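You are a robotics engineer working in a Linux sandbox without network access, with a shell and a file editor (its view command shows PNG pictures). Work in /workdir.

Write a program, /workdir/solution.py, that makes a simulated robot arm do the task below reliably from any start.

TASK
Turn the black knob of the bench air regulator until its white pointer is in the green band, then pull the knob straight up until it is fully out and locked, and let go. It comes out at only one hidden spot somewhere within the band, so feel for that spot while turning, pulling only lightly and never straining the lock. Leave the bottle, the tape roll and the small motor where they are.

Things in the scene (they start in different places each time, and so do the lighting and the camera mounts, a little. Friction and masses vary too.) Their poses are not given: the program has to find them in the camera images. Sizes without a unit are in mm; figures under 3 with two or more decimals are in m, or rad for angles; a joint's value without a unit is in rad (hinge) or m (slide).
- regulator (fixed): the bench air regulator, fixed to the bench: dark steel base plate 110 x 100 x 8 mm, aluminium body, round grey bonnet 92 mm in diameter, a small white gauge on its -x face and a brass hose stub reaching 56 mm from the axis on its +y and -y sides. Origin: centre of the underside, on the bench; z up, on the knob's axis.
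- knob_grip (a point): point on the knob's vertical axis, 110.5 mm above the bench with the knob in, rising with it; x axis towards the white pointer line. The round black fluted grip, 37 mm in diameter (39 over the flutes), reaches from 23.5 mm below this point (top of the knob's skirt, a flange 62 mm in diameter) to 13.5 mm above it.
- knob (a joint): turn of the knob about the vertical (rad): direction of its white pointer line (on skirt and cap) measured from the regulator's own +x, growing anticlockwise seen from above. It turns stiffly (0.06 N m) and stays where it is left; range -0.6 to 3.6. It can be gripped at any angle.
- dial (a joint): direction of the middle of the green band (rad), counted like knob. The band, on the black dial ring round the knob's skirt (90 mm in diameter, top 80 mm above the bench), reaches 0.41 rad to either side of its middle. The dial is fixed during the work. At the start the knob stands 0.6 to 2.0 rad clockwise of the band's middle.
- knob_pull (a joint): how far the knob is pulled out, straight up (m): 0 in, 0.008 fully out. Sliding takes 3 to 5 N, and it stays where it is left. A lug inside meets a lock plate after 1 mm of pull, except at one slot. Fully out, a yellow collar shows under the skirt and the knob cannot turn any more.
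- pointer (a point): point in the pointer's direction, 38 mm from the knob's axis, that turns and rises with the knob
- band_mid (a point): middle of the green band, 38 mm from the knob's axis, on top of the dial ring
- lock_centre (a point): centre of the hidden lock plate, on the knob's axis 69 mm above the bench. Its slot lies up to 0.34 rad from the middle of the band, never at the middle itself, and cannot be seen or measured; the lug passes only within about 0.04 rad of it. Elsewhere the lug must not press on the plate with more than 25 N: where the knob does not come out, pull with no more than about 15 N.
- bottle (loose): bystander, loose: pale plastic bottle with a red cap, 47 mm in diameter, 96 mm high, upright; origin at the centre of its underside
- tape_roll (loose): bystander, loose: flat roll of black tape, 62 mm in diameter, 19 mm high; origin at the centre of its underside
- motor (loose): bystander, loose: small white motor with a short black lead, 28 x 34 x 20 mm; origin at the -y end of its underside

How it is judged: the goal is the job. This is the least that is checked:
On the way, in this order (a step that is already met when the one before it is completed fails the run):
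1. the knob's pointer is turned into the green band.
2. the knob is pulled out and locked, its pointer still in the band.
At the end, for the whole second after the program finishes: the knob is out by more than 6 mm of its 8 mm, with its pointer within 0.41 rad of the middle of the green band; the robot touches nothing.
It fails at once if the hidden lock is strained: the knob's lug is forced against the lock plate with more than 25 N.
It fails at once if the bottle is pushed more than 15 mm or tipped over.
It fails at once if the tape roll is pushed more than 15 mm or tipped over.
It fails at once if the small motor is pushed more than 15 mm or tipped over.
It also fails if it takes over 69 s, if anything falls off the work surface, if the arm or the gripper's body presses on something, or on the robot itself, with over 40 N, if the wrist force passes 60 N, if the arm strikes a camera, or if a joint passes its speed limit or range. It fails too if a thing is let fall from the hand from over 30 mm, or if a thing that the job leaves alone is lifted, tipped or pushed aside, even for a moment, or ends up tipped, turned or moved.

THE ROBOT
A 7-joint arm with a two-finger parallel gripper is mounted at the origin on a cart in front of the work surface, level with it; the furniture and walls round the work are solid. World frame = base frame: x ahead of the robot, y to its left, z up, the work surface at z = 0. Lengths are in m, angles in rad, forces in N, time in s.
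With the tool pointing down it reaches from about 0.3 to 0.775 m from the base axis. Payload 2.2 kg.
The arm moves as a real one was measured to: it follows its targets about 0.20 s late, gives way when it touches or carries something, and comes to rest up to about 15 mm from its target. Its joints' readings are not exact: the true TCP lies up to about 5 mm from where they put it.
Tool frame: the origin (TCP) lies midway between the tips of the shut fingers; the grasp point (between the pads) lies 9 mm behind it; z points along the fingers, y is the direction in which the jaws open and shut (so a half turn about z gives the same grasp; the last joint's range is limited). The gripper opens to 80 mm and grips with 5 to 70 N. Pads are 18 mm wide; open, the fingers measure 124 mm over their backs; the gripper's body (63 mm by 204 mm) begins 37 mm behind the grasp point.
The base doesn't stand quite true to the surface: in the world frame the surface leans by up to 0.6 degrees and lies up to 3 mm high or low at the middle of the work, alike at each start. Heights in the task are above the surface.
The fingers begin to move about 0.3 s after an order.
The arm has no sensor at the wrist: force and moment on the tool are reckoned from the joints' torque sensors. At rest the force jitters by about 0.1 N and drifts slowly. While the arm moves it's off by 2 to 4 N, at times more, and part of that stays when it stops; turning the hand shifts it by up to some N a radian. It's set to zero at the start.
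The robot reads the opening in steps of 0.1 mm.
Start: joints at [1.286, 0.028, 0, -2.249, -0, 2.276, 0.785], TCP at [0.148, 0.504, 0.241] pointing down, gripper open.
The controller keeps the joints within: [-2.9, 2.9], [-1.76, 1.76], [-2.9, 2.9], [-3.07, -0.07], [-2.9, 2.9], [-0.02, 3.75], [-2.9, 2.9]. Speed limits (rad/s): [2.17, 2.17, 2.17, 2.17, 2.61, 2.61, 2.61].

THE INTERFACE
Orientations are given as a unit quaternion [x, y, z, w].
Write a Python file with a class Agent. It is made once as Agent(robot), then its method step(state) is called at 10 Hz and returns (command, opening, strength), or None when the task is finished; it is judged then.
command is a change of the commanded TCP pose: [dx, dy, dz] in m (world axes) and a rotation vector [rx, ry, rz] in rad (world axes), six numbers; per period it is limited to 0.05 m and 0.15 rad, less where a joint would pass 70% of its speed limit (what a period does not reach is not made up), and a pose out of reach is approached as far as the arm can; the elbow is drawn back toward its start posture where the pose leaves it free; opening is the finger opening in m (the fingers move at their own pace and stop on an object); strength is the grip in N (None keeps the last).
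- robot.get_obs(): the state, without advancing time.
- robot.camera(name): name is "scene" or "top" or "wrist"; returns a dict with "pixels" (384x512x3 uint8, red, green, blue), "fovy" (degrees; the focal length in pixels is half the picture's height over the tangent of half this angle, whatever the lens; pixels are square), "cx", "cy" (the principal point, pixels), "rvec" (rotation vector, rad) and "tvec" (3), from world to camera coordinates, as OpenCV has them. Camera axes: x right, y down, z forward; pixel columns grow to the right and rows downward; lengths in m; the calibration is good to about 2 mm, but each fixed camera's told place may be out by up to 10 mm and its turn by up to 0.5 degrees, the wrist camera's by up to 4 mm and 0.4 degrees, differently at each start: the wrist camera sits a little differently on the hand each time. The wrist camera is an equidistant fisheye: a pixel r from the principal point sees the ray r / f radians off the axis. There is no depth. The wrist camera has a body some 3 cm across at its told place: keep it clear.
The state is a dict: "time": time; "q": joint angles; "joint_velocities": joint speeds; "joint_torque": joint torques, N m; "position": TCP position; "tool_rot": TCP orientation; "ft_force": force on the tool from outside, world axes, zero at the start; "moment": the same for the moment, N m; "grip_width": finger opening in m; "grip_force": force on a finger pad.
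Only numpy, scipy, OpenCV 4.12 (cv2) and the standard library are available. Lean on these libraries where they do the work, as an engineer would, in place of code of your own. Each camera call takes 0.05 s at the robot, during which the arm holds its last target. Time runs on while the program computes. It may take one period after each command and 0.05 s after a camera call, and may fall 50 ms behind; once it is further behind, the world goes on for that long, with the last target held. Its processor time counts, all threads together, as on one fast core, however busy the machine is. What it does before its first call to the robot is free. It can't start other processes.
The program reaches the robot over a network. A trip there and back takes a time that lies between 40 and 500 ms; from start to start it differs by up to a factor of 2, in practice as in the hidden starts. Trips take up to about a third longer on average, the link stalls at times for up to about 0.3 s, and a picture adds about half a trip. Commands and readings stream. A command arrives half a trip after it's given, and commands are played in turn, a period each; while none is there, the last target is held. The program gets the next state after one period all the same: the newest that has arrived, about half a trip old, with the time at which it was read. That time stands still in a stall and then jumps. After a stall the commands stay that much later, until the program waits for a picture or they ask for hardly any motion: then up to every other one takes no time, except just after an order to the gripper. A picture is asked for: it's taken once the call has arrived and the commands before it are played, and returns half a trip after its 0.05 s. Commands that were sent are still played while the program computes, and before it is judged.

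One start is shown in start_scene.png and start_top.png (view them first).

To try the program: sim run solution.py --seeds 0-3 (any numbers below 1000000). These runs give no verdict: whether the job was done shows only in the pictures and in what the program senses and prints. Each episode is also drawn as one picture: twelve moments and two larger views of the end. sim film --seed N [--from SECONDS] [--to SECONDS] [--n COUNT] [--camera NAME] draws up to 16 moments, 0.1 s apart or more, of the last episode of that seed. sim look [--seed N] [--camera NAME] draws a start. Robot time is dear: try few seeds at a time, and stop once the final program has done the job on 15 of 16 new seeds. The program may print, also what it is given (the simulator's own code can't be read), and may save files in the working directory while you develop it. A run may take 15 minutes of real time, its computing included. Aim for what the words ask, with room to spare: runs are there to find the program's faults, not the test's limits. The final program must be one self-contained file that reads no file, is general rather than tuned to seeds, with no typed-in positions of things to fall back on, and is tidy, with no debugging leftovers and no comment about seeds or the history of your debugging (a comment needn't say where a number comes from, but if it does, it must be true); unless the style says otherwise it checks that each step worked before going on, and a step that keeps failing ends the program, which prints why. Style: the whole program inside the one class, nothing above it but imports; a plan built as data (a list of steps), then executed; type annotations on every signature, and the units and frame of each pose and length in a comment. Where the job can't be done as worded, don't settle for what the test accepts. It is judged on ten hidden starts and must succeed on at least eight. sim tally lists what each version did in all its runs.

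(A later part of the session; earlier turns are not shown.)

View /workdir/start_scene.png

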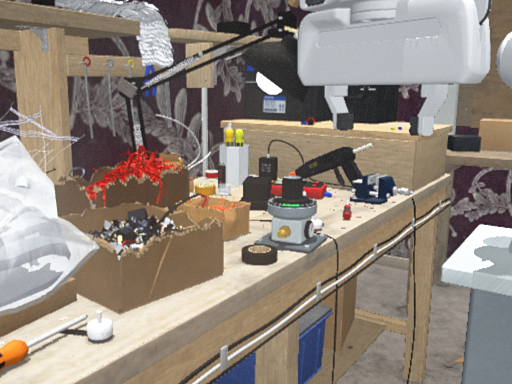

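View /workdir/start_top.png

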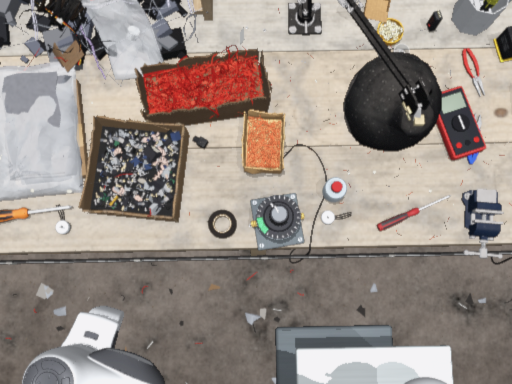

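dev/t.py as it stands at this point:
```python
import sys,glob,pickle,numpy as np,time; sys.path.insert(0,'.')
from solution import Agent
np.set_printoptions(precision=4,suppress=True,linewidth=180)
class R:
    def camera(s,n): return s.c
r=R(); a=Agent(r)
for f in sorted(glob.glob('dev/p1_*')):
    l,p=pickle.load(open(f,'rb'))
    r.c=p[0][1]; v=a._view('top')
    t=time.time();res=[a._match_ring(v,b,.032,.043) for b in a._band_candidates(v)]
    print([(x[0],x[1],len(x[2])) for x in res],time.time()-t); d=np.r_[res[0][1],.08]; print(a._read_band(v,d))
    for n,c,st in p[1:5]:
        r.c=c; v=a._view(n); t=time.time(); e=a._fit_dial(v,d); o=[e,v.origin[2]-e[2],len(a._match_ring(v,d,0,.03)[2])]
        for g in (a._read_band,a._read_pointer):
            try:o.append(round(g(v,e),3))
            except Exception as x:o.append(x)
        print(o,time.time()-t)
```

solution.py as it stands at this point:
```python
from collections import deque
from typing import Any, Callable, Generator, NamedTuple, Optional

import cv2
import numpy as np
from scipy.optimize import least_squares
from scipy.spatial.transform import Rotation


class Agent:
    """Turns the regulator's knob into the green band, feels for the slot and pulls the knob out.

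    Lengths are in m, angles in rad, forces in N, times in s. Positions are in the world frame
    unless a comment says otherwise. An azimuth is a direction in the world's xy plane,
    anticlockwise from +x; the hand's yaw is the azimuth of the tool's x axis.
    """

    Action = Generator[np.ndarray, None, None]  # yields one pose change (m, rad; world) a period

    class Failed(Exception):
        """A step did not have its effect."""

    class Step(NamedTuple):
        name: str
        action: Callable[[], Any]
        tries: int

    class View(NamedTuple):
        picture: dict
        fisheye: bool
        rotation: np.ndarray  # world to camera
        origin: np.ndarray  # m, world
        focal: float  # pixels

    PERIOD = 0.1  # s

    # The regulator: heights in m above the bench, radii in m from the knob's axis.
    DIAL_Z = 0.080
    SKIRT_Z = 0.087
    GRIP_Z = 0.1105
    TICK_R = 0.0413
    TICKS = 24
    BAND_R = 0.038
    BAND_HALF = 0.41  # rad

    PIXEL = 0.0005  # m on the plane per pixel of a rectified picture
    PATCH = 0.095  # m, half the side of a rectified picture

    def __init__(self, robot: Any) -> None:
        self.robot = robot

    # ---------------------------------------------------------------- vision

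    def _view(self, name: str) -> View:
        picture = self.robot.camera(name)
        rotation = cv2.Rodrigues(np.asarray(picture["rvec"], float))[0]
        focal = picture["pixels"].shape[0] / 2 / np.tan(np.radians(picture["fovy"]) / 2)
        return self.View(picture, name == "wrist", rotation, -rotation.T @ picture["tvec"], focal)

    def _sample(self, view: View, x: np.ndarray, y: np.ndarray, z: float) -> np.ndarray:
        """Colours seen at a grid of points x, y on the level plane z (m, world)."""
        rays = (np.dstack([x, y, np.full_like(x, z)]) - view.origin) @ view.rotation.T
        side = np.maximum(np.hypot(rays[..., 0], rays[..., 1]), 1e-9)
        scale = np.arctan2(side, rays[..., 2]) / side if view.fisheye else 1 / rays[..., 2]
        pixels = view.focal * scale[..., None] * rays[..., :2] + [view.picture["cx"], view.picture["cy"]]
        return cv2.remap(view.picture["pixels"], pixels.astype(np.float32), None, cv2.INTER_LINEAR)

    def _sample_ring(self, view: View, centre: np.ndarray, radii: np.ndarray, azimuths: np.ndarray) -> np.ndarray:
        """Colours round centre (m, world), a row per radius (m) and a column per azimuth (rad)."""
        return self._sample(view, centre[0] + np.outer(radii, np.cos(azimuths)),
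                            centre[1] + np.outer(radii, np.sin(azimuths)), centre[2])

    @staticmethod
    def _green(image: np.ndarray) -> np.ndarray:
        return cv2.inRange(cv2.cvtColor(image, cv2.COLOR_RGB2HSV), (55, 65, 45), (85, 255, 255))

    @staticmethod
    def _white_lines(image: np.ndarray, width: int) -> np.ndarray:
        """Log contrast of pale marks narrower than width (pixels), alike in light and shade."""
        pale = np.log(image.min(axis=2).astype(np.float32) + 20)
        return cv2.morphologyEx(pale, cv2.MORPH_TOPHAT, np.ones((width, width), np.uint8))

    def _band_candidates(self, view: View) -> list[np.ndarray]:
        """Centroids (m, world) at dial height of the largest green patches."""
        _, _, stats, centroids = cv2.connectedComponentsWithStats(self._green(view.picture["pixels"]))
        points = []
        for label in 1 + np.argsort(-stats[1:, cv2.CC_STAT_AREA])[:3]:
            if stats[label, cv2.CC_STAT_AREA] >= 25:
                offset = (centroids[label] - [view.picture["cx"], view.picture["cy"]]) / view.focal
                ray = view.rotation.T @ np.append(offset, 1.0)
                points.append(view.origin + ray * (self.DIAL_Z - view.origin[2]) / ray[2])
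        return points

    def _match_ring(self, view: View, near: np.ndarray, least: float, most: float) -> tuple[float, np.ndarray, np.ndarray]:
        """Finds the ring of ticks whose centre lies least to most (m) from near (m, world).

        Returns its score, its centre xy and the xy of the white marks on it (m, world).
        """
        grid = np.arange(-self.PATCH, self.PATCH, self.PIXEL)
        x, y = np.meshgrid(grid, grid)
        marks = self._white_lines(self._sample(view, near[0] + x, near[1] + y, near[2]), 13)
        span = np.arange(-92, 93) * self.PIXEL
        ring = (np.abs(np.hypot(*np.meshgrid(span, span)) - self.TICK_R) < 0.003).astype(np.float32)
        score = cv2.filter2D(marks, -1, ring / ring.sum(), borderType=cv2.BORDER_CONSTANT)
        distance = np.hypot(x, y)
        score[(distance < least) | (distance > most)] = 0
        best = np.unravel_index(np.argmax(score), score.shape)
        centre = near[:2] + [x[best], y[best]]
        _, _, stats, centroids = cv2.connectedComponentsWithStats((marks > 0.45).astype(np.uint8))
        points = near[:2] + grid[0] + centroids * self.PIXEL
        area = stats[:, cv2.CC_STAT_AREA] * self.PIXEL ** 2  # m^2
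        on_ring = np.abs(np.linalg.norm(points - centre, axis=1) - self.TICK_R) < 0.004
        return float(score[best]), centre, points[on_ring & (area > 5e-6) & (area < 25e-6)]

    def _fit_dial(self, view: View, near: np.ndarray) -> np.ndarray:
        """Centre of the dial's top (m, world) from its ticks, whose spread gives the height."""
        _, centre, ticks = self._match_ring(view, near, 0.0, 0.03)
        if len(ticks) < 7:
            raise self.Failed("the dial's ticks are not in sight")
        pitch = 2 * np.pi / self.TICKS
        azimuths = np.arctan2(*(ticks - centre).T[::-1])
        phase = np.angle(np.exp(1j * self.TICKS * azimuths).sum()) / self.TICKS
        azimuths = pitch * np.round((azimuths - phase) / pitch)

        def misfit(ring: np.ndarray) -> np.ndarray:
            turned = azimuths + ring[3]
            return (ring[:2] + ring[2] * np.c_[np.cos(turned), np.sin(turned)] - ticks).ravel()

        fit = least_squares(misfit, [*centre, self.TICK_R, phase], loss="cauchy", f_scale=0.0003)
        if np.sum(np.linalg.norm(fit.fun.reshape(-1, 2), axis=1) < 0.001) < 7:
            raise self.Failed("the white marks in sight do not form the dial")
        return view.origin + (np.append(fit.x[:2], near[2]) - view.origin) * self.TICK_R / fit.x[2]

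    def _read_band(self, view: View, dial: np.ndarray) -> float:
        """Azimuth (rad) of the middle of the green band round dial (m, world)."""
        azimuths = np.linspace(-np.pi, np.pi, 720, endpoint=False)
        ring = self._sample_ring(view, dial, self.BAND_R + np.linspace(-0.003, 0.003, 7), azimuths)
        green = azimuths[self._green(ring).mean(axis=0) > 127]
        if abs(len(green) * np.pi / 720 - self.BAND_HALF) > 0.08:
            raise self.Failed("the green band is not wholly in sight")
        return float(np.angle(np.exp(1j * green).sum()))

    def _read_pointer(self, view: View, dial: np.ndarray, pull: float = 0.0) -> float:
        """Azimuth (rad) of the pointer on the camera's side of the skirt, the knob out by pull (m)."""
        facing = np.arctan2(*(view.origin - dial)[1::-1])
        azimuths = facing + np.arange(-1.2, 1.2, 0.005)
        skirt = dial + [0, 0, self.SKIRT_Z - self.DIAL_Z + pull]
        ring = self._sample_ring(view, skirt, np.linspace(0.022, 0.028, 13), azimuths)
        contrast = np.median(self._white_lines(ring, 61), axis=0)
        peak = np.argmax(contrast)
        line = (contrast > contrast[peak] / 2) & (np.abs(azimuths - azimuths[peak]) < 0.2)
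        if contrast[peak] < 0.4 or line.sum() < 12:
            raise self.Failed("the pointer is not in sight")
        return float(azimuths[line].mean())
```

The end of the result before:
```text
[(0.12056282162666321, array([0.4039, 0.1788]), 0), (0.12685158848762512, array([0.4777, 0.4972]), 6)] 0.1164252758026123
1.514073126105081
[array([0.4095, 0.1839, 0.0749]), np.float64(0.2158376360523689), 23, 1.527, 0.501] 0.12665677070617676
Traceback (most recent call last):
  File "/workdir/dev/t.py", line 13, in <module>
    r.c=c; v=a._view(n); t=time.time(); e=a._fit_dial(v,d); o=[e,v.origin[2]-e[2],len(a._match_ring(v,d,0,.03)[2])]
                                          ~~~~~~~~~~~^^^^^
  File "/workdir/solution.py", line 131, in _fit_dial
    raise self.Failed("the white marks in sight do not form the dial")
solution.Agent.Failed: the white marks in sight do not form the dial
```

```bash
cd /workdir; python3 - <<'E'
s=open('solution.py').read()
old=s[s.index("        ring = (np.abs(np.hypot(*np.meshgrid"):s.index("        distance = np.hypot(x, y)")]
new='''        offsets = span[None, :] + 1j * span[:, None]
        ring = np.abs(np.abs(offsets) - self.TICK_R) < 0.003
        comb = ring * np.exp(1j * self.TICKS * np.angle(offsets)) / ring.sum()
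        score = np.hypot(*(cv2.filter2D(marks, -1, part.astype(np.float32), borderType=cv2.BORDER_CONSTANT)
                           for part in (comb.real, comb.imag)))
'''
open('solution.py','w').write(s.replace(old,new))
E
python3 dev/t.py
```

```text
[(0.0735439583659172, array([0.4039, 0.1788]), 0), (0.028264911845326424, array([0.4432, 0.4932]), 2)] 0.13027596473693848
1.514073126105081
[array([0.4096, 0.1839, 0.0749]), np.float64(0.21581262754761688), 20, 1.527, 0.501] 0.14569830894470215
[array([0.4086, 0.1848, 0.0764]), np.float64(0.16414051290970047), 16, 1.532, 0.499] 0.19174814224243164
[array([0.4073, 0.185 , 0.0768]), np.float64(0.16416177708507612), 17, 1.527, 0.504] 0.19086050987243652
[array([0.4063, 0.1859, 0.0762]), np.float64(0.16558667601414012), 16, 1.532, 0.509] 0.1905229091644287
[(0.09918580949306488, array([0.405, 0.226]), 20)] 0.08801770210266113
2.177298241862926
[array([0.4173, 0.2095, 0.0755]), np.float64(0.2168899777159261), 16, 2.203, Failed('the pointer is not in sight')] 0.19606375694274902
[array([0.416 , 0.2104, 0.0769]), np.float64(0.16375307409045622), 14, 2.199, Failed('the pointer is not in sight')] 0.20045137405395508
[array([0.4136, 0.2129, 0.0765]), np.float64(0.1646889127083129), 16, 2.199, 0.592] 0.19451522827148438
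[array([0.4137, 0.2162, 0.076 ]), np.float64(0.16604644427139764), 18, 2.103, 0.599] 0.19317936897277832
```

```bash
cd /workdir; python3 - <<'E'
s=open('solution.py').read()
s=s.replace("TICK_R = 0.0413","TICK_R = 0.0404").replace("near, 0.0, 0.03)","near, 0.0, 0.035)").replace("self.BAND_HALF) > 0.08","self.BAND_HALF) > 0.05")
old=s[s.index("    def __init__"):s.index("    # ---------------------------------------------------------------- vision")]
new='''    LOOK_Z = 0.165  # m, height of the TCP for the close looks
    PAD_DEPTH = 0.009  # m from the TCP back to the grasp point
    CAMERA_YAW = 0.27  # rad from the wrist camera's azimuth about the tool axis to the hand's yaw
    OPENING = 0.066  # m
    STRENGTH = 30.0  # N
    SWEEP_HALF = 0.42  # rad to either side of the band's middle
    SWEEP_SPEED = 0.05  # rad/s
    FEEL_PULL = 9.0  # N
    SEAT_PULL = 12.0  # N

    def __init__(self, robot: Any) -> None:
        self.robot = robot
        self.state = robot.get_obs()
        self.history: deque = deque(maxlen=6)  # the latest states
        self.target = np.array(self.state["position"], float)  # commanded TCP (m, world)
        self.target_rot = Rotation.from_quat(self.state["tool_rot"])  # commanded tool to world
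        self.opening = self.OPENING
        self.dial = np.zeros(3)  # centre of the dial's top (m, world)
        self.band = 0.0  # azimuth of the band's middle (rad)
        self.pointer = 0.0
        self.plan = [
            self.Step("find the regulator", self._find_regulator, 3),
            self.Step("survey the dial", self._survey, 2),
            self.Step("grip the knob", self._grip, 2),
            self.Step("turn to the band", self._turn_to_band, 3),
            self.Step("feel for the slot", self._feel, 1),
            self.Step("pull", self._pull_out, 1),
            self.Step("let go", self._let_go, 1),
        ]
        self.run = self._execute()

    def step(self, state: dict) -> Optional[tuple[np.ndarray, float, float]]:
        self.state = state
        self.history.append(state)
        command = next(self.run, None)
        if command is None:
            return None
        self.target = self.target + command[:3]
        self.target_rot = Rotation.from_rotvec(command[3:]) * self.target_rot
        return command, self.opening, self.STRENGTH

    def _execute(self) -> Action:
        for step in self.plan:
            for attempt in range(1, step.tries + 1):
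                try:
                    print(step.name, self.state["time"])
                    yield from step.action()
                    break
                except self.Failed as reason:
                    print(f"{step.name}, try {attempt} of {step.tries}: {reason}")
            else:
                yield from self._let_go()
                return

    # ---------------------------------------------------------------- steps

    def _find_regulator(self) -> Action:
        yield from self._wait(self.PERIOD)
        view = self._view("top")
        matches = [(*self._match_ring(view, band, 0.032, 0.043)[:2], band) for band in self._band_candidates(view)]
        if not matches:
            raise self.Failed("the top camera sees no green band")
        _, centre, band = max(matches, key=lambda match: match[0])
        self.dial = np.append(centre, self.DIAL_Z)
        self.band = self._near(self._azimuth(band - self.dial), self._yaw())

    def _survey(self) -> Action:
        seen, rows = [], []
        for facing in (0.1, -1.3):
            yield from self._move(np.append(self.dial[:2], self.LOOK_Z), self.band + facing + self.CAMERA_YAW)
            view = self._view("wrist")
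            dial = self._fit_dial(view, self.dial)
            if not seen:
                self.band = self._near(self._read_band(view, dial), self.band)
            self.dial = dial
            seen.append(dial)
            rows.append(np.c_[np.eye(2), Rotation.from_euler("z", self._yaw()).as_matrix()[:2, :2]])
        self.pointer = self._near(self._read_pointer(view, dial), self.band)
        solution = np.linalg.solve(np.vstack(rows), np.ravel([dial[:2] for dial in seen]))
        self.dial = np.append(solution[:2], np.mean([dial[2] for dial in seen]))
        print(seen, solution, self.band, self.pointer)

    def _grip(self) -> Action:
        self.opening = self.OPENING
        yaw = self.pointer + self.CAMERA_YAW
        grasp = self.dial + [0, 0, self.GRIP_Z - self.DIAL_Z - self.PAD_DEPTH]
        yield from self._move(np.append(grasp[:2], self.LOOK_Z - 0.02), yaw)
        yield from self._move(grasp, yaw)
        yield from self._trim(grasp, yaw)
        self.free_force = self._force()
        self.opening = 0.0
        yield from self._wait(1.5)
        if not 0.034 < self.state["grip_width"] < 0.042:
            raise self.Failed("no grip")

    def _turn_to_band(self) -> Action:
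        turn = self.band - self.SWEEP_HALF - self.pointer
        yield from self._shift(np.zeros(3), np.array([0, 0, turn]))
        view = self._view("wrist")
        dial = self._fit_dial(view, self.dial)
        self.pointer = self._near(self._read_pointer(view, dial), self.band)
        print(dial, self._read_band(view, dial), self.pointer - self.band)
        if abs(self.pointer - self.band + self.SWEEP_HALF) > 0.06:
            raise self.Failed("pointer off")

    def _feel(self) -> Action:
        self.zero = self._force()[2]
        self.low = self.state["position"][2]
        for _ in range(80):
            if self.zero - self.state["ft_force"][2] > self.FEEL_PULL - 1.5:
                break
            yield np.array([0, 0, 0.0004, 0, 0, 0])
        yield from self._wait(1.0)
        self._view("wrist")
        level = self.state["position"][2]
        for _ in range(175):
            if self.state["position"][2] - level > 0.0015:
                return
            yield np.array([0, 0, 0, 0, 0, self.SWEEP_SPEED * self.PERIOD])
        raise self.Failed("no slot")

    def _pull_out(self) -> Action:
        yield from self._wait(1.0)
        for _ in range(60):
            if self.zero - self.state["ft_force"][2] > self.SEAT_PULL:
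                break
            yield np.array([0, 0, 0.0004, 0, 0, 0])
        yield from self._wait(1.0)
        self._view("wrist")

    def _let_go(self) -> Action:
        self.opening = self.OPENING
        yield from self._wait(1.2)
        yield from self._shift(np.array([0, 0, 0.05]), np.zeros(3))
        self._view("wrist")
        self._view("scene")

    # ---------------------------------------------------------------- motion

    @staticmethod
    def _azimuth(vector: np.ndarray) -> float:
        return float(np.arctan2(vector[1], vector[0]))

    @staticmethod
    def _near(angle: float, reference: float) -> float:
        """The angle (rad) shifted by whole turns to lie within half a turn of reference."""
        return reference + (angle - reference + np.pi) % (2 * np.pi) - np.pi

    @staticmethod
    def _pointing_down(yaw: float) -> Rotation:
        return Rotation.from_euler("xz", [np.pi, yaw])

    def _yaw(self) -> float:
        return self._azimuth(Rotation.from_quat(self.state["tool_rot"]).apply([1, 0, 0]))

    def _force(self) -> np.ndarray:
        return np.mean([state["ft_force"] for state in list(self.history)[-3:]], axis=0)

    def _wait(self, duration: float) -> Action:
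        for _ in range(round(duration / self.PERIOD)):
            yield np.zeros(6)

    def _settle(self) -> Action:
        """Waits until the commands sent have been played and the arm is at rest."""
        yield from self._wait(0.5)
        for _ in range(20):
            if np.abs(self.state["joint_velocities"]).max() < 0.02:
                return
            yield np.zeros(6)

    def _shift(self, travel: np.ndarray, turn: np.ndarray) -> Action:
        """Smoothly changes the commanded pose by travel (m) and turn (rotation vector, rad)."""
        duration = max(0.2, 3.8 * np.sqrt(np.linalg.norm(travel)), 1.2 * np.linalg.norm(turn))
        progress = (1 - np.cos(np.linspace(0, np.pi, round(duration / self.PERIOD) + 1))) / 2
        for share in np.diff(progress):
            yield share * np.r_[travel, turn]
        yield from self._settle()

    def _move(self, position: np.ndarray, yaw: float) -> Action:
        """Commands the TCP to position (m, world), pointing down with the given yaw (rad)."""
        yield from self._shift(position - self.target, (self._pointing_down(yaw) * self.target_rot.inv()).as_rotvec())

    def _trim(self, position: np.ndarray, yaw: float) -> Action:
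        """Takes out what the arm has come to rest short of position (m, world) and yaw (rad)."""
        for _ in range(3):
            travel = position - self.state["position"]
            turn = (self._pointing_down(yaw) * Rotation.from_quat(self.state["tool_rot"]).inv()).as_rotvec()
            if np.linalg.norm(travel) < 0.0012 and np.linalg.norm(turn[:2]) < 0.012:
                return
            yield from self._shift(0.8 * travel, turn * [0.8, 0.8, 0])

'''
open('solution.py','w').write(s.replace(old,new))
E
cat > dev/wrap.txt <<'E'

import pickle, time
Base=Agent
class Agent(Base):
    def __init__(s,r):
        s.L=[]; s.P=[]; super().__init__(r)
    def _view(s,n):
        v=super()._view(n); s.P.append((n,v.picture,s.state)); return v
    def step(s,st):
        o=super().step(st)
        s.L.append((st,s.target.copy(),s.target_rot.as_quat(),s.opening))
        if o is None or st['time']>67: pickle.dump((s.L,s.P),open('/workdir/dev/r_%d.pkl'%time.time(),'wb'))
        return o
E
cat > dev/show.py <<'E'
import sys,glob,pickle,numpy as np,cv2
from scipy.spatial.transform import Rotation as Ro
np.set_printoptions(precision=1,suppress=True,linewidth=200,floatmode='fixed')
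f=sorted(glob.glob('dev/r_*'))[int(sys.argv[1])]; L,P=pickle.load(open(f,'rb'))
t0,t1,k=float(sys.argv[2]),float(sys.argv[3]),int(sys.argv[4])
yaw=lambda q:np.arctan2(*Ro.from_quat(q).apply([1,0,0])[1::-1])
for st,p,q,o in L[::k]:
    if t0<=st['time']<=t1: print('%.2f'%st['time'],'cmd',p*1e3,'pos',st['position']*1e3,'yaw %.3f %.3f'%(yaw(q),yaw(st['tool_rot'])),'F',st['ft_force'],'Mz %.2f'%st['moment'][2],'w %.1f %.1f'%(st['grip_width']*1e3,st['grip_force']))
im=[x[1]['pixels'][...,::-1] for x in P[1:]]
while len(im)%3: im.append(im[0]*0)
cv2.imwrite('m.png',np.vstack([np.hstack(im[i:i+3]) for i in range(0,len(im),3)]))
E
cat solution.py dev/wrap.txt > dev/logged.py; sim run dev/logged.py --seeds 1-1; python3 dev/show.py -1 7 70 2
```

View /workdir/m.png

```text
seed 1: ran (44.88 s)
  peaks (forces smoothed over 0.04 s; joint_speed as a share of its limit): {'wrist_N': 9.88, 'joint_speed': 0.51}
  printed:
    find the regulator 0.0
    survey the dial 0.05
    [array([0.41773443, 0.2112403 , 0.07978336]), array([0.41453846, 0.21284562, 0.07938316])] [ 0.41713744  0.2140358  -0.00205472  0.0019873 ] 2.207841503772827 0.5914367621626249
    grip the knob 8.7667
    turn to the band 14.975
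    [0.41501542 0.21199131 0.07906814] 2.207841503772827 -0.45306561609945195
    feel for the slot 16.975
    feel for the slot, try 1 of 1: no slot
seed 1 drawn, picture: /workdir/pics/film_4_1.png
1 run
7.17 cmd [417.7 211.2 165.0] pos [412.8 207.6 165.2] yaw 1.178 1.263 F [-0.5  1.7 -0.1] Mz 0.10 w 66.0 0.0
7.37 cmd [417.7 211.2 165.0] pos [413.2 207.1 165.1] yaw 1.178 1.210 F [-1.3  1.1  0.6] Mz 0.13 w 66.0 0.0
7.57 cmd [417.7 211.2 165.0] pos [413.3 207.0 165.1] yaw 1.178 1.200 F [-1.7  1.3  0.5] Mz 0.18 w 66.0 0.0
7.77 cmd [417.7 211.2 165.0] pos [413.3 207.0 165.1] yaw 1.178 1.199 F [-1.5  1.3  0.5] Mz 0.15 w 66.0 0.0
7.97 cmd [417.7 211.2 165.0] pos [413.3 207.0 165.1] yaw 1.178 1.198 F [-1.3  1.1  0.6] Mz 0.15 w 66.0 0.0
8.17 cmd [417.7 211.2 165.0] pos [413.3 207.0 165.1] yaw 1.178 1.198 F [-1.4  1.2  0.6] Mz 0.16 w 66.0 0.0
8.37 cmd [417.7 211.2 165.0] pos [413.3 207.0 165.1] yaw 1.178 1.198 F [-1.5  1.1  0.7] Mz 0.15 w 66.0 0.0
8.57 cmd [417.7 211.2 165.0] pos [413.3 207.0 165.1] yaw 1.178 1.198 F [-1.5  1.1  0.6] Mz 0.16 w 66.0 0.0
8.77 cmd [417.7 211.5 163.1] pos [413.3 207.0 165.1] yaw 1.148 1.198 F [-1.3  1.1  0.7] Mz 0.15 w 66.0 0.0
9.18 cmd [417.3 213.1 151.9] pos [413.3 207.0 165.0] yaw 0.971 1.198 F [-1.3  1.1  0.7] Mz 0.17 w 66.0 0.0
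9.38 cmd [417.1 214.0 145.0] pos [413.6 207.3 163.3] yaw 0.861 1.141 F [-1.6  0.2  1.6] Mz 0.15 w 66.0 0.0
9.57 cmd [417.1 214.0 145.0] pos [414.0 209.0 154.6] yaw 0.861 0.991 F [-0.9  0.1  2.5] Mz 0.03 w 66.0 0.0
9.78 cmd [417.1 214.0 145.0] pos [413.5 209.8 145.8] yaw 0.861 0.904 F [-2.1 -0.0  2.6] Mz 0.08 w 66.0 0.0
9.97 cmd [417.1 214.0 145.0] pos [413.4 209.9 144.2] yaw 0.861 0.886 F [-2.5 -0.3  2.2] Mz 0.08 w 66.0 0.0
10.18 cmd [417.1 214.0 138.6] pos [413.5 209.9 144.2] yaw 0.861 0.883 F [-2.4 -0.4  2.4] Mz 0.08 w 66.0 0.0
10.38 cmd [417.1 214.0 123.0] pos [413.6 209.9 144.2] yaw 0.861 0.883 F [-2.4 -0.4  2.3] Mz 0.07 w 66.0 0.0
10.57 cmd [417.1 214.0 107.5] pos [414.6 210.4 140.6] yaw 0.861 0.883 F [-2.5 -0.2  2.6] Mz 0.10 w 66.0 0.0
10.78 cmd [417.1 214.0 101.1] pos [415.4 210.7 127.3] yaw 0.861 0.883 F [-1.9 -0.6  2.4] Mz 0.03 w 66.0 0.0
10.97 cmd [417.1 214.0 101.1] pos [415.2 210.4 110.6] yaw 0.861 0.884 F [-0.9  0.0  1.8] Mz 0.06 w 66.0 0.0
11.18 cmd [417.1 214.0 101.1] pos [414.5 209.9 101.3] yaw 0.861 0.884 F [-0.8  0.0  1.2] Mz 0.04 w 66.0 0.0
11.38 cmd [418.2 215.7 101.3] pos [414.5 209.9 100.5] yaw 0.861 0.884 F [-0.7 -0.2  1.4] Mz 0.03 w 66.0 0.0
11.57 cmd [419.2 217.3 101.5] pos [414.6 210.0 100.6] yaw 0.861 0.884 F [-0.9 -0.5  1.3] Mz 0.01 w 66.0 0.0
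11.78 cmd [419.2 217.3 101.5] pos [415.5 211.5 101.1] yaw 0.861 0.882 F [-1.5 -1.1 -0.2] Mz -0.00 w 66.0 0.0
11.97 cmd [419.2 217.3 101.5] pos [415.7 212.8 101.4] yaw 0.861 0.881 F [-1.6 -1.9 -0.4] Mz -0.06 w 66.0 0.0
12.18 cmd [420.3 218.3 101.2] pos [415.8 212.8 101.5] yaw 0.861 0.881 F [-1.7 -2.0 -0.4] Mz -0.07 w 66.0 0.0
12.38 cmd [420.3 218.3 101.2] pos [415.9 212.9 101.5] yaw 0.861 0.879 F [-1.7 -2.1 -0.4] Mz -0.06 w 66.0 0.0
12.57 cmd [420.3 218.3 101.2] pos [416.1 213.5 101.8] yaw 0.861 0.876 F [-1.9 -1.9 -0.0] Mz -0.05 w 66.0 0.0
12.77 cmd [420.7 218.4 100.9] pos [416.2 213.6 101.9] yaw 0.861 0.875 F [-2.1 -1.9  0.0] Mz -0.04 w 66.0 0.0
12.97 cmd [421.1 218.6 100.6] pos [416.2 213.6 101.9] yaw 0.861 0.875 F [-1.9 -1.9 -0.1] Mz -0.04 w 66.0 0.0
13.18 cmd [421.1 218.6 100.6] pos [416.4 213.8 101.9] yaw 0.861 0.874 F [-2.2 -1.9 -0.1] Mz -0.04 w 66.0 0.0
13.38 cmd [421.1 218.6 100.6] pos [416.7 213.9 101.7] yaw 0.861 0.874 F [-2.2 -1.7  0.2] Mz -0.02 w 66.0 0.0
13.57 cmd [421.1 218.6 100.6] pos [416.7 213.9 101.6] yaw 0.861 0.874 F [-2.2 -1.7  0.3] Mz -0.02 w 66.0 0.0
13.78 cmd [421.1 218.6 100.6] pos [416.8 214.0 101.5] yaw 0.861 0.874 F [-2.1 -1.6  0.2] Mz -0.02 w 66.0 0.0
13.97 cmd [421.1 218.6 100.6] pos [416.8 214.0 101.6] yaw 0.861 0.873 F [-1.9 -1.8  0.3] Mz -0.02 w 60.6 0.0
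14.18 cmd [421.1 218.6 100.6] pos [416.7 214.0 101.5] yaw 0.861 0.873 F [-2.1 -1.6  0.3] Mz -0.02 w 41.2 0.0
14.38 cmd [421.1 218.6 100.6] pos [416.4 214.8 101.7] yaw 0.861 0.873 F [-7.6 -4.3  6.1] Mz 0.07 w 36.5 30.0
14.57 cmd [421.1 218.6 100.6] pos [416.4 214.7 101.7] yaw 0.861 0.873 F [-7.9 -3.8  6.1] Mz 0.07 w 36.5 30.0
14.78 cmd [421.1 218.6 100.6] pos [416.4 214.7 101.7] yaw 0.861 0.873 F [-7.9 -3.8  6.0] Mz 0.07 w 36.5 30.0
14.97 cmd [421.1 218.6 100.6] pos [416.4 214.7 101.7] yaw 0.876 0.873 F [-7.9 -3.8  6.2] Mz 0.08 w 36.5 30.0
15.18 cmd [421.1 218.6 100.6] pos [416.4 214.8 101.7] yaw 0.992 0.873 F [-7.9 -3.9  6.2] Mz 0.07 w 36.5 30.0
15.38 cmd [421.1 218.6 100.6] pos [416.4 214.8 101.7] yaw 1.200 0.887 F [-7.2 -4.8  6.1] Mz -0.08 w 36.5 30.0
15.57 cmd [421.1 218.6 100.6] pos [416.4 214.8 101.7] yaw 1.460 0.995 F [-6.6 -4.6  5.1] Mz -0.08 w 36.5 30.0
15.78 cmd [421.1 218.6 100.6] pos [416.4 214.8 101.7] yaw 1.719 1.191 F [-5.4 -3.1  2.1] Mz -0.00 w 36.5 30.0
15.97 cmd [421.1 218.6 100.6] pos [416.4 214.9 101.7] yaw 1.927 1.437 F [-4.5 -2.6  2.1] Mz 0.01 w 36.5 30.0
16.18 cmd [421.1 218.6 100.6] pos [416.2 214.9 101.7] yaw 2.043 1.683 F [-2.1 -1.6  2.2] Mz -0.10 w 36.5 30.0
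16.38 cmd [421.1 218.6 100.6] pos [416.0 214.9 101.7] yaw 2.058 1.883 F [-0.5 -0.4  2.0] Mz -0.19 w 36.5 30.0
16.57 cmd [421.1 218.6 100.6] pos [416.0 214.9 101.7] yaw 2.058 1.997 F [0.1 1.0 2.1] Mz -0.24 w 36.5 30.0
16.77 cmd [421.1 218.6 100.6] pos [415.9 214.8 101.7] yaw 2.058 2.028 F [-0.3  1.1  2.9] Mz -0.24 w 36.5 30.0
16.98 cmd [421.1 218.6 101.0] pos [415.9 214.8 101.7] yaw 2.058 2.034 F [-0.5  1.1  2.9] Mz -0.23 w 36.5 30.0
17.38 cmd [421.1 218.6 101.8] pos [415.9 214.8 101.7] yaw 2.058 2.036 F [-0.5  1.4  3.1] Mz -0.23 w 36.5 30.0
17.58 cmd [421.1 218.6 102.6] pos [415.9 214.8 101.7] yaw 2.058 2.037 F [-0.4  1.8  2.8] Mz -0.24 w 36.5 30.0
17.78 cmd [421.1 218.6 103.4] pos [415.9 214.8 101.7] yaw 2.058 2.038 F [-0.3  2.1  2.4] Mz -0.25 w 36.5 30.0
17.98 cmd [421.1 218.6 104.2] pos [416.0 214.8 101.7] yaw 2.058 2.039 F [-0.4  2.1  1.9] Mz -0.24 w 36.5 30.0
18.18 cmd [421.1 218.6 105.0] pos [416.0 214.8 101.7] yaw 2.058 2.039 F [-0.3  2.2  1.5] Mz -0.25 w 36.5 30.0
18.38 cmd [421.1 218.6 105.8] pos [416.0 214.8 101.7] yaw 2.058 2.040 F [-0.3  2.4  0.9] Mz -0.24 w 36.5 30.0
18.58 cmd [421.1 218.6 106.6] pos [416.0 214.8 101.8] yaw 2.058 2.041 F [-0.0  2.4  0.3] Mz -0.24 w 36.5 30.0
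18.78 cmd [421.1 218.6 107.4] pos [416.0 214.8 101.8] yaw 2.058 2.042 F [ 0.0  2.5 -0.5] Mz -0.24 w 36.5 30.0
18.98 cmd [421.1 218.6 108.2] pos [416.0 214.8 101.8] yaw 2.058 2.043 F [ 0.3  2.5 -1.2] Mz -0.25 w 36.5 30.0
19.18 cmd [421.1 218.6 109.0] pos [416.0 214.8 101.8] yaw 2.058 2.043 F [ 0.4  2.6 -1.8] Mz -0.25 w 36.5 30.0
19.38 cmd [421.1 218.6 109.8] pos [416.0 214.8 101.8] yaw 2.058 2.044 F [ 0.8  2.8 -2.6] Mz -0.26 w 36.5 30.0
19.58 cmd [421.1 218.6 110.6] pos [416.1 214.8 101.8] yaw 2.058 2.044 F [ 1.1  2.9 -3.3] Mz -0.26 w 36.5 30.0
19.78 cmd [421.1 218.6 111.4] pos [416.1 214.8 101.9] yaw 2.058 2.045 F [ 0.8  2.8 -3.5] Mz -0.24 w 36.5 30.0
19.98 cmd [421.1 218.6 112.2] pos [416.1 214.8 102.0] yaw 2.058 2.045 F [ 0.7  2.8 -3.6] Mz -0.25 w 36.5 30.0
20.18 cmd [421.1 218.6 113.0] pos [416.1 214.8 102.0] yaw 2.058 2.046 F [ 0.5  2.6 -3.8] Mz -0.24 w 36.5 30.0
20.38 cmd [421.1 218.6 113.8] pos [416.1 214.8 102.1] yaw 2.058 2.046 F [ 0.6  2.7 -3.8] Mz -0.24 w 36.5 30.0
20.58 cmd [421.1 218.6 114.6] pos [416.1 214.8 102.2] yaw 2.058 2.047 F [ 0.2  2.5 -3.9] Mz -0.24 w 36.5 30.0
20.78 cmd [421.1 218.6 115.4] pos [416.2 214.8 102.3] yaw 2.058 2.047 F [ 0.1  2.2 -3.8] Mz -0.23 w 36.5 30.0
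20.98 cmd [421.1 218.6 116.2] pos [416.2 214.8 102.4] yaw 2.058 2.047 F [-0.1  2.3 -3.9] Mz -0.24 w 36.5 30.0
21.18 cmd [421.1 218.6 117.0] pos [416.2 214.8 102.5] yaw 2.058 2.047 F [-0.2  2.0 -4.1] Mz -0.24 w 36.5 30.1
21.38 cmd [421.1 218.6 117.8] pos [416.2 214.8 102.6] yaw 2.058 2.048 F [-0.3  2.0 -4.1] Mz -0.24 w 36.5 30.1
21.58 cmd [421.1 218.6 118.6] pos [416.3 214.8 102.7] yaw 2.058 2.048 F [-0.4  2.1 -4.0] Mz -0.25 w 36.5 30.1
21.78 cmd [421.1 218.6 119.4] pos [416.3 214.8 102.7] yaw 2.058 2.048 F [-0.4  2.2 -4.5] Mz -0.26 w 36.5 30.1
21.98 cmd [421.1 218.6 119.4] pos [416.3 214.9 102.8] yaw 2.058 2.048 F [-0.4  2.4 -5.0] Mz -0.25 w 36.5 30.1
22.18 cmd [421.1 218.6 119.4] pos [416.3 214.9 102.8] yaw 2.058 2.048 F [-0.3  2.4 -5.3] Mz -0.27 w 36.5 30.1
22.38 cmd [421.1 218.6 119.4] pos [416.3 214.9 102.8] yaw 2.058 2.048 F [-0.3  2.2 -5.3] Mz -0.27 w 36.5 30.1
22.58 cmd [421.1 218.6 119.4] pos [416.3 214.9 102.8] yaw 2.058 2.049 F [-0.4  2.3 -5.2] Mz -0.25 w 36.5 30.1
22.78 cmd [421.1 218.6 119.4] pos [416.3 214.9 102.8] yaw 2.058 2.049 F [-0.4  2.4 -5.2] Mz -0.25 w 36.5 30.1
23.19 cmd [421.1 218.6 119.4] pos [416.3 214.9 102.8] yaw 2.068 2.049 F [-0.4  2.4 -5.2] Mz -0.26 w 36.5 30.1
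23.39 cmd [421.1 218.6 119.4] pos [416.3 214.9 102.8] yaw 2.078 2.051 F [-0.4  2.3 -5.1] Mz -0.27 w 36.5 30.1
23.59 cmd [421.1 218.6 119.4] pos [416.3 214.9 102.9] yaw 2.088 2.058 F [-0.3  2.7 -5.2] Mz -0.28 w 36.5 30.1
23.79 cmd [421.1 218.6 119.4] pos [416.3 214.9 102.9] yaw 2.098 2.068 F [-0.1  2.7 -5.2] Mz -0.30 w 36.5 30.1
23.99 cmd [421.1 218.6 119.4] pos [416.3 214.9 102.9] yaw 2.108 2.078 F [ 0.1  3.0 -5.5] Mz -0.32 w 36.5 30.1
24.19 cmd [421.1 218.6 119.4] pos [416.3 214.9 102.9] yaw 2.118 2.087 F [ 0.0  2.9 -5.5] Mz -0.32 w 36.5 30.1
24.39 cmd [421.1 218.6 119.4] pos [416.3 214.9 102.9] yaw 2.128 2.097 F [-0.2  3.1 -5.7] Mz -0.31 w 36.5 30.1
24.59 cmd [421.1 218.6 119.4] pos [416.3 214.9 102.9] yaw 2.138 2.107 F [ 0.2  3.2 -6.0] Mz -0.33 w 36.5 30.1
24.79 cmd [421.1 218.6 119.4] pos [416.3 214.9 102.9] yaw 2.148 2.117 F [ 0.2  3.4 -5.7] Mz -0.35 w 36.5 30.1
24.99 cmd [421.1 218.6 119.4] pos [416.3 214.9 102.9] yaw 2.158 2.127 F [ 0.4  3.5 -6.0] Mz -0.37 w 36.5 30.1
25.19 cmd [421.1 218.6 119.4] pos [416.3 214.9 102.9] yaw 2.168 2.137 F [ 0.7  3.5 -5.8] Mz -0.38 w 36.5 30.1
25.39 cmd [421.1 218.6 119.4] pos [416.2 214.9 102.9] yaw 2.178 2.147 F [ 0.4  3.8 -5.8] Mz -0.39 w 36.5 30.1
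25.59 cmd [421.1 218.6 119.4] pos [416.3 214.9 102.9] yaw 2.188 2.156 F [ 0.7  4.0 -5.9] Mz -0.41 w 36.5 30.1
25.79 cmd [421.1 218.6 119.4] pos [416.2 214.9 102.9] yaw 2.198 2.166 F [ 1.0  4.0 -6.0] Mz -0.44 w 36.5 30.1
25.99 cmd [421.1 218.6 119.4] pos [416.2 214.9 102.9] yaw 2.208 2.176 F [ 1.1  4.1 -5.9] Mz -0.45 w 36.5 30.1
26.19 cmd [421.1 218.6 119.4] pos [416.2 214.9 102.9] yaw 2.218 2.186 F [ 0.9  4.1 -6.3] Mz -0.43 w 36.5 30.1
26.39 cmd [421.1 218.6 119.4] pos [416.2 214.9 103.0] yaw 2.228 2.196 F [ 1.1  4.1 -6.4] Mz -0.45 w 36.5 30.1
26.59 cmd [421.1 218.6 119.4] pos [416.2 214.9 103.0] yaw 2.238 2.206 F [ 1.0  4.1 -6.4] Mz -0.46 w 36.5 30.1
26.79 cmd [421.1 218.6 119.4] pos [416.2 214.9 103.0] yaw 2.248 2.216 F [ 0.9  3.9 -5.8] Mz -0.45 w 36.5 30.1
26.99 cmd [421.1 218.6 119.4] pos [416.3 214.9 103.1] yaw 2.258 2.226 F [ 0.6  3.9 -5.4] Mz -0.44 w 36.5 30.1
27.19 cmd [421.1 218.6 119.4] pos [416.3 214.8 103.4] yaw 2.268 2.237 F [ 0.5  3.4 -4.9] Mz -0.42 w 36.5 30.1
27.39 cmd [421.1 218.6 119.4] pos [416.2 214.8 103.6] yaw 2.278 2.247 F [ 0.4  3.7 -5.4] Mz -0.43 w 36.5 30.1
27.59 cmd [421.1 218.6 119.4] pos [416.2 214.8 103.6] yaw 2.288 2.257 F [ 0.3  3.6 -5.4] Mz -0.42 w 36.5 30.1
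27.79 cmd [421.1 218.6 119.4] pos [416.2 214.9 103.6] yaw 2.298 2.267 F [ 0.4  3.8 -5.1] Mz -0.43 w 36.5 30.1
27.99 cmd [421.1 218.6 119.4] pos [416.2 214.8 103.7] yaw 2.308 2.277 F [ 0.5  4.2 -5.3] Mz -0.46 w 36.5 30.1
28.19 cmd [421.1 218.6 119.4] pos [416.2 214.8 103.7] yaw 2.318 2.287 F [ 0.8  4.2 -5.3] Mz -0.48 w 36.5 30.1
28.39 cmd [421.1 218.6 119.4] pos [416.2 214.8 103.7] yaw 2.328 2.297 F [ 1.1  3.7 -5.3] Mz -0.49 w 36.5 30.1
28.59 cmd [421.1 218.6 119.4] pos [416.2 214.8 103.7] yaw 2.338 2.307 F [ 0.9  3.9 -5.3] Mz -0.50 w 36.5 30.1
28.79 cmd [421.1 218.6 119.4] pos [416.2 214.8 103.7] yaw 2.348 2.315 F [ 0.9  3.9 -5.6] Mz -0.58 w 36.5 30.1
28.99 cmd [421.1 218.6 119.4] pos [416.2 214.8 103.7] yaw 2.358 2.322 F [ 0.9  4.3 -5.9] Mz -0.69 w 36.5 30.1
29.19 cmd [421.1 218.6 119.4] pos [416.2 214.9 103.7] yaw 2.368 2.328 F [ 1.1  4.6 -6.1] Mz -0.80 w 36.5 30.1
29.39 cmd [421.1 218.6 119.4] pos [416.2 214.9 103.7] yaw 2.378 2.334 F [ 0.9  4.7 -5.9] Mz -0.88 w 36.5 30.1
29.59 cmd [421.1 218.6 119.4] pos [416.2 214.9 103.7] yaw 2.388 2.340 F [ 0.9  4.7 -5.9] Mz -1.00 w 36.5 30.1
29.79 cmd [421.1 218.6 119.4] pos [416.2 214.9 103.7] yaw 2.398 2.347 F [ 0.7  4.8 -6.0] Mz -1.07 w 36.5 30.1
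29.99 cmd [421.1 218.6 119.4] pos [416.0 215.1 103.7] yaw 2.408 2.367 F [ 2.1  5.4 -9.1] Mz -0.66 w 36.5 30.1
30.19 cmd [421.1 218.6 119.4] pos [416.0 215.1 103.7] yaw 2.418 2.379 F [ 1.9  5.8 -9.8] Mz -0.68 w 36.5 30.1
30.39 cmd [421.1 218.6 119.4] pos [415.9 215.1 103.7] yaw 2.428 2.389 F [ 2.2  6.2 -9.7] Mz -0.72 w 36.5 30.1
30.59 cmd [421.1 218.6 119.4] pos [415.9 215.1 103.7] yaw 2.438 2.399 F [  2.5   6.4 -10.2] Mz -0.81 w 36.5 30.1
30.79 cmd [421.1 218.6 119.4] pos [415.9 215.1 103.7] yaw 2.448 2.409 F [  2.7   6.6 -10.3] Mz -0.77 w 36.5 30.1
30.98 cmd [421.1 218.6 119.4] pos [415.9 215.1 103.7] yaw 2.458 2.418 F [  3.0   6.5 -10.3] Mz -0.76 w 36.5 30.1
31.19 cmd [421.1 218.6 119.4] pos [415.9 215.1 103.7] yaw 2.468 2.429 F [  2.9   6.8 -10.7] Mz -0.78 w 36.5 30.1
31.39 cmd [421.1 218.6 119.4] pos [415.9 215.1 103.7] yaw 2.478 2.439 F [  2.7   6.5 -10.6] Mz -0.74 w 36.5 30.1
31.59 cmd [421.1 218.6 119.4] pos [415.8 215.1 103.6] yaw 2.488 2.449 F [  2.5   6.5 -10.5] Mz -0.70 w 36.5 30.0
31.79 cmd [421.1 218.6 119.4] pos [415.8 215.1 103.6] yaw 2.498 2.459 F [  2.4   6.7 -10.8] Mz -0.71 w 36.5 30.0
31.99 cmd [421.1 218.6 119.4] pos [415.8 215.1 103.6] yaw 2.508 2.469 F [  2.3   7.0 -10.8] Mz -0.74 w 36.5 30.0
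32.19 cmd [421.1 218.6 119.4] pos [415.8 215.1 103.6] yaw 2.518 2.479 F [  2.3   6.9 -10.9] Mz -0.72 w 36.5 30.0
32.39 cmd [421.1 218.6 119.4] pos [415.8 215.1 103.6] yaw 2.528 2.489 F [  2.4   7.0 -10.9] Mz -0.72 w 36.5 30.0
32.59 cmd [421.1 218.6 119.4] pos [415.8 215.0 103.6] yaw 2.538 2.499 F [  1.9   7.0 -10.9] Mz -0.70 w 36.5 30.0
32.79 cmd [421.1 218.6 119.4] pos [415.8 215.0 103.6] yaw 2.548 2.509 F [  1.9   7.2 -10.8] Mz -0.73 w 36.5 30.0
32.99 cmd [421.1 218.6 119.4] pos [415.8 215.0 103.6] yaw 2.558 2.519 F [  1.9   7.2 -10.5] Mz -0.71 w 36.5 30.0
33.19 cmd [421.1 218.6 119.4] pos [415.7 215.0 103.6] yaw 2.568 2.529 F [ 1.7  7.2 -9.9] Mz -0.68 w 36.5 30.0
33.38 cmd [421.1 218.6 119.4] pos [415.7 215.0 103.6] yaw 2.578 2.538 F [ 1.7  6.9 -9.8] Mz -0.70 w 36.5 30.0
33.59 cmd [421.1 218.6 119.4] pos [415.7 215.0 103.6] yaw 2.588 2.549 F [ 1.3  7.1 -9.8] Mz -0.67 w 36.5 30.0
33.79 cmd [421.1 218.6 119.4] pos [415.7 215.0 103.6] yaw 2.598 2.559 F [ 1.7  7.1 -9.9] Mz -0.69 w 36.5 30.0
33.99 cmd [421.1 218.6 119.4] pos [415.7 215.0 103.6] yaw 2.608 2.568 F [ 1.8  7.0 -9.9] Mz -0.71 w 36.5 30.0
34.19 cmd [421.1 218.6 119.4] pos [415.7 215.0 103.6] yaw 2.618 2.578 F [  1.8   7.3 -10.1] Mz -0.72 w 36.5 30.0
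34.39 cmd [421.1 218.6 119.4] pos [415.7 215.0 103.6] yaw 2.628 2.588 F [ 1.6  7.1 -9.8] Mz -0.73 w 36.5 30.0
34.59 cmd [421.1 218.6 119.4] pos [415.7 215.0 103.6] yaw 2.638 2.598 F [ 1.7  7.1 -9.5] Mz -0.73 w 36.5 30.0
34.79 cmd [421.1 218.6 119.4] pos [415.7 215.0 103.6] yaw 2.648 2.608 F [ 1.7  7.0 -9.6] Mz -0.70 w 36.5 30.0
34.99 cmd [421.1 218.6 119.4] pos [415.6 215.0 103.6] yaw 2.658 2.618 F [ 1.8  7.0 -9.4] Mz -0.72 w 36.5 30.0
35.19 cmd [421.1 218.6 119.4] pos [415.6 214.9 103.6] yaw 2.668 2.627 F [ 1.7  7.4 -9.3] Mz -0.73 w 36.5 30.0
35.39 cmd [421.1 218.6 119.4] pos [415.6 214.9 103.5] yaw 2.678 2.637 F [ 1.7  7.4 -9.5] Mz -0.73 w 36.5 30.0
35.59 cmd [421.1 218.6 119.4] pos [415.6 214.9 103.5] yaw 2.688 2.647 F [ 1.5  7.3 -9.4] Mz -0.73 w 36.5 30.0
35.79 cmd [421.1 218.6 119.4] pos [415.6 214.9 103.5] yaw 2.698 2.657 F [ 1.4  7.5 -9.1] Mz -0.75 w 36.5 30.0
35.99 cmd [421.1 218.6 119.4] pos [415.6 214.9 103.5] yaw 2.708 2.667 F [ 1.4  7.6 -8.9] Mz -0.75 w 36.5 30.0
36.19 cmd [421.1 218.6 119.4] pos [415.6 214.9 103.5] yaw 2.718 2.677 F [ 1.3  7.8 -9.0] Mz -0.77 w 36.5 30.0
36.39 cmd [421.1 218.6 119.4] pos [415.6 214.9 103.5] yaw 2.728 2.687 F [ 1.4  7.6 -8.9] Mz -0.76 w 36.5 30.0
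36.59 cmd [421.1 218.6 119.4] pos [415.6 214.9 103.5] yaw 2.738 2.697 F [ 1.4  7.6 -9.3] Mz -0.75 w 36.5 30.0
36.79 cmd [421.1 218.6 119.4] pos [415.6 214.9 103.5] yaw 2.748 2.706 F [ 1.5  7.5 -9.3] Mz -0.75 w 36.5 30.0
36.99 cmd [421.1 218.6 119.4] pos [415.6 214.9 103.5] yaw 2.758 2.716 F [ 1.5  7.4 -9.0] Mz -0.74 w 36.5 30.0
37.19 cmd [421.1 218.6 119.4] pos [415.6 214.9 103.5] yaw 2.768 2.726 F [ 1.5  7.5 -9.0] Mz -0.75 w 36.5 30.0
37.39 cmd [421.1 218.6 119.4] pos [415.6 214.8 103.5] yaw 2.778 2.736 F [ 1.7  7.8 -9.3] Mz -0.78 w 36.5 30.0
37.59 cmd [421.1 218.6 119.4] pos [415.5 214.8 103.5] yaw 2.788 2.746 F [ 1.7  7.8 -9.3] Mz -0.79 w 36.5 30.0
37.79 cmd [421.1 218.6 119.4] pos [415.5 214.8 103.5] yaw 2.798 2.756 F [ 2.0  7.7 -9.4] Mz -0.81 w 36.5 30.0
37.99 cmd [421.1 218.6 119.4] pos [415.5 214.8 103.5] yaw 2.808 2.766 F [ 2.1  7.9 -9.3] Mz -0.81 w 36.5 30.0
38.19 cmd [421.1 218.6 119.4] pos [415.5 214.8 103.5] yaw 2.818 2.776 F [ 1.9  8.2 -9.3] Mz -0.85 w 36.5 30.0
38.39 cmd [421.1 218.6 119.4] pos [415.5 214.8 103.5] yaw 2.828 2.785 F [ 2.5  7.7 -9.2] Mz -0.82 w 36.5 30.0
38.59 cmd [421.1 218.6 119.4] pos [415.5 214.8 103.5] yaw 2.838 2.795 F [ 2.4  8.0 -9.3] Mz -0.85 w 36.5 30.0
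38.79 cmd [421.1 218.6 119.4] pos [415.5 214.8 103.5] yaw 2.848 2.805 F [ 2.5  8.1 -8.8] Mz -0.87 w 36.5 30.0
38.99 cmd [421.1 218.6 119.4] pos [415.5 214.8 103.5] yaw 2.858 2.815 F [ 2.8  8.1 -9.2] Mz -0.90 w 36.5 30.0
39.19 cmd [421.1 218.6 119.4] pos [415.5 214.8 103.5] yaw 2.868 2.825 F [ 2.6  8.5 -8.9] Mz -0.89 w 36.5 30.0
39.39 cmd [421.1 218.6 119.4] pos [415.5 214.7 103.5] yaw 2.878 2.835 F [ 2.6  8.6 -9.0] Mz -0.91 w 36.5 30.0
39.59 cmd [421.1 218.6 119.4] pos [415.5 214.7 103.5] yaw 2.888 2.845 F [ 2.6  8.9 -9.0] Mz -0.93 w 36.5 30.0
39.79 cmd [421.1 218.6 119.4] pos [415.5 214.7 103.5] yaw 2.898 2.854 F [ 2.5  9.0 -9.3] Mz -0.95 w 36.5 30.0
39.99 cmd [421.1 218.6 119.4] pos [415.5 214.7 103.5] yaw 2.908 2.864 F [ 2.1  8.7 -9.1] Mz -0.93 w 36.5 30.0
40.19 cmd [421.1 218.6 119.4] pos [415.4 214.7 103.5] yaw 2.918 2.874 F [ 2.2  8.8 -9.1] Mz -0.95 w 36.5 30.0
40.38 cmd [421.1 218.6 119.4] pos [415.4 214.7 103.5] yaw 2.928 2.883 F [ 1.8  9.1 -9.0] Mz -0.94 w 36.5 30.0
40.59 cmd [421.1 218.6 119.4] pos [415.4 214.7 103.5] yaw 2.933 2.893 F [ 1.9  9.2 -9.2] Mz -0.97 w 36.5 30.0
40.79 cmd [421.1 218.6 119.4] pos [415.4 214.7 103.5] yaw 2.933 2.903 F [ 2.2  9.4 -9.4] Mz -0.98 w 36.5 30.0
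40.99 cmd [421.1 218.6 119.4] pos [415.4 214.7 103.5] yaw 2.933 2.908 F [ 2.3  9.5 -9.3] Mz -0.99 w 36.5 30.0
41.19 cmd [421.1 218.6 119.4] pos [419.4 217.7 108.2] yaw 2.933 2.916 F [ 1.1  8.7 -0.8] Mz -0.64 w 49.8 0.0
41.39 cmd [421.1 218.6 119.4] pos [421.7 219.2 111.9] yaw 2.933 2.918 F [ 0.6  9.2 -0.7] Mz -0.68 w 65.2 0.0
41.59 cmd [421.1 218.6 119.4] pos [421.7 219.1 111.9] yaw 2.933 2.918 F [ 0.5  9.2 -0.8] Mz -0.70 w 66.0 0.0
41.79 cmd [421.1 218.6 121.3] pos [421.7 219.0 111.9] yaw 2.933 2.918 F [ 0.3  9.2 -0.4] Mz -0.70 w 66.0 0.0
41.99 cmd [421.1 218.6 134.8] pos [421.7 219.0 111.9] yaw 2.933 2.919 F [ 0.5  9.4 -0.5] Mz -0.70 w 66.0 0.0
42.19 cmd [421.1 218.6 153.9] pos [421.6 218.9 112.8] yaw 2.933 2.919 F [ 0.6  9.2 -0.8] Mz -0.70 w 66.0 0.0
42.39 cmd [421.1 218.6 167.5] pos [422.5 219.2 122.6] yaw 2.933 2.919 F [ 1.0  9.7 -1.5] Mz -0.76 w 66.0 0.0
42.59 cmd [421.1 218.6 169.4] pos [423.9 219.8 141.6] yaw 2.933 2.919 F [ 1.0  9.9 -1.8] Mz -0.74 w 66.0 0.0
42.79 cmd [421.1 218.6 169.4] pos [423.9 219.7 158.0] yaw 2.933 2.919 F [ 0.9  8.2 -2.4] Mz -0.64 w 66.0 0.0
42.99 cmd [421.1 218.6 169.4] pos [423.7 219.6 163.2] yaw 2.933 2.920 F [ 0.3  8.7 -2.4] Mz -0.66 w 66.0 0.0
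```

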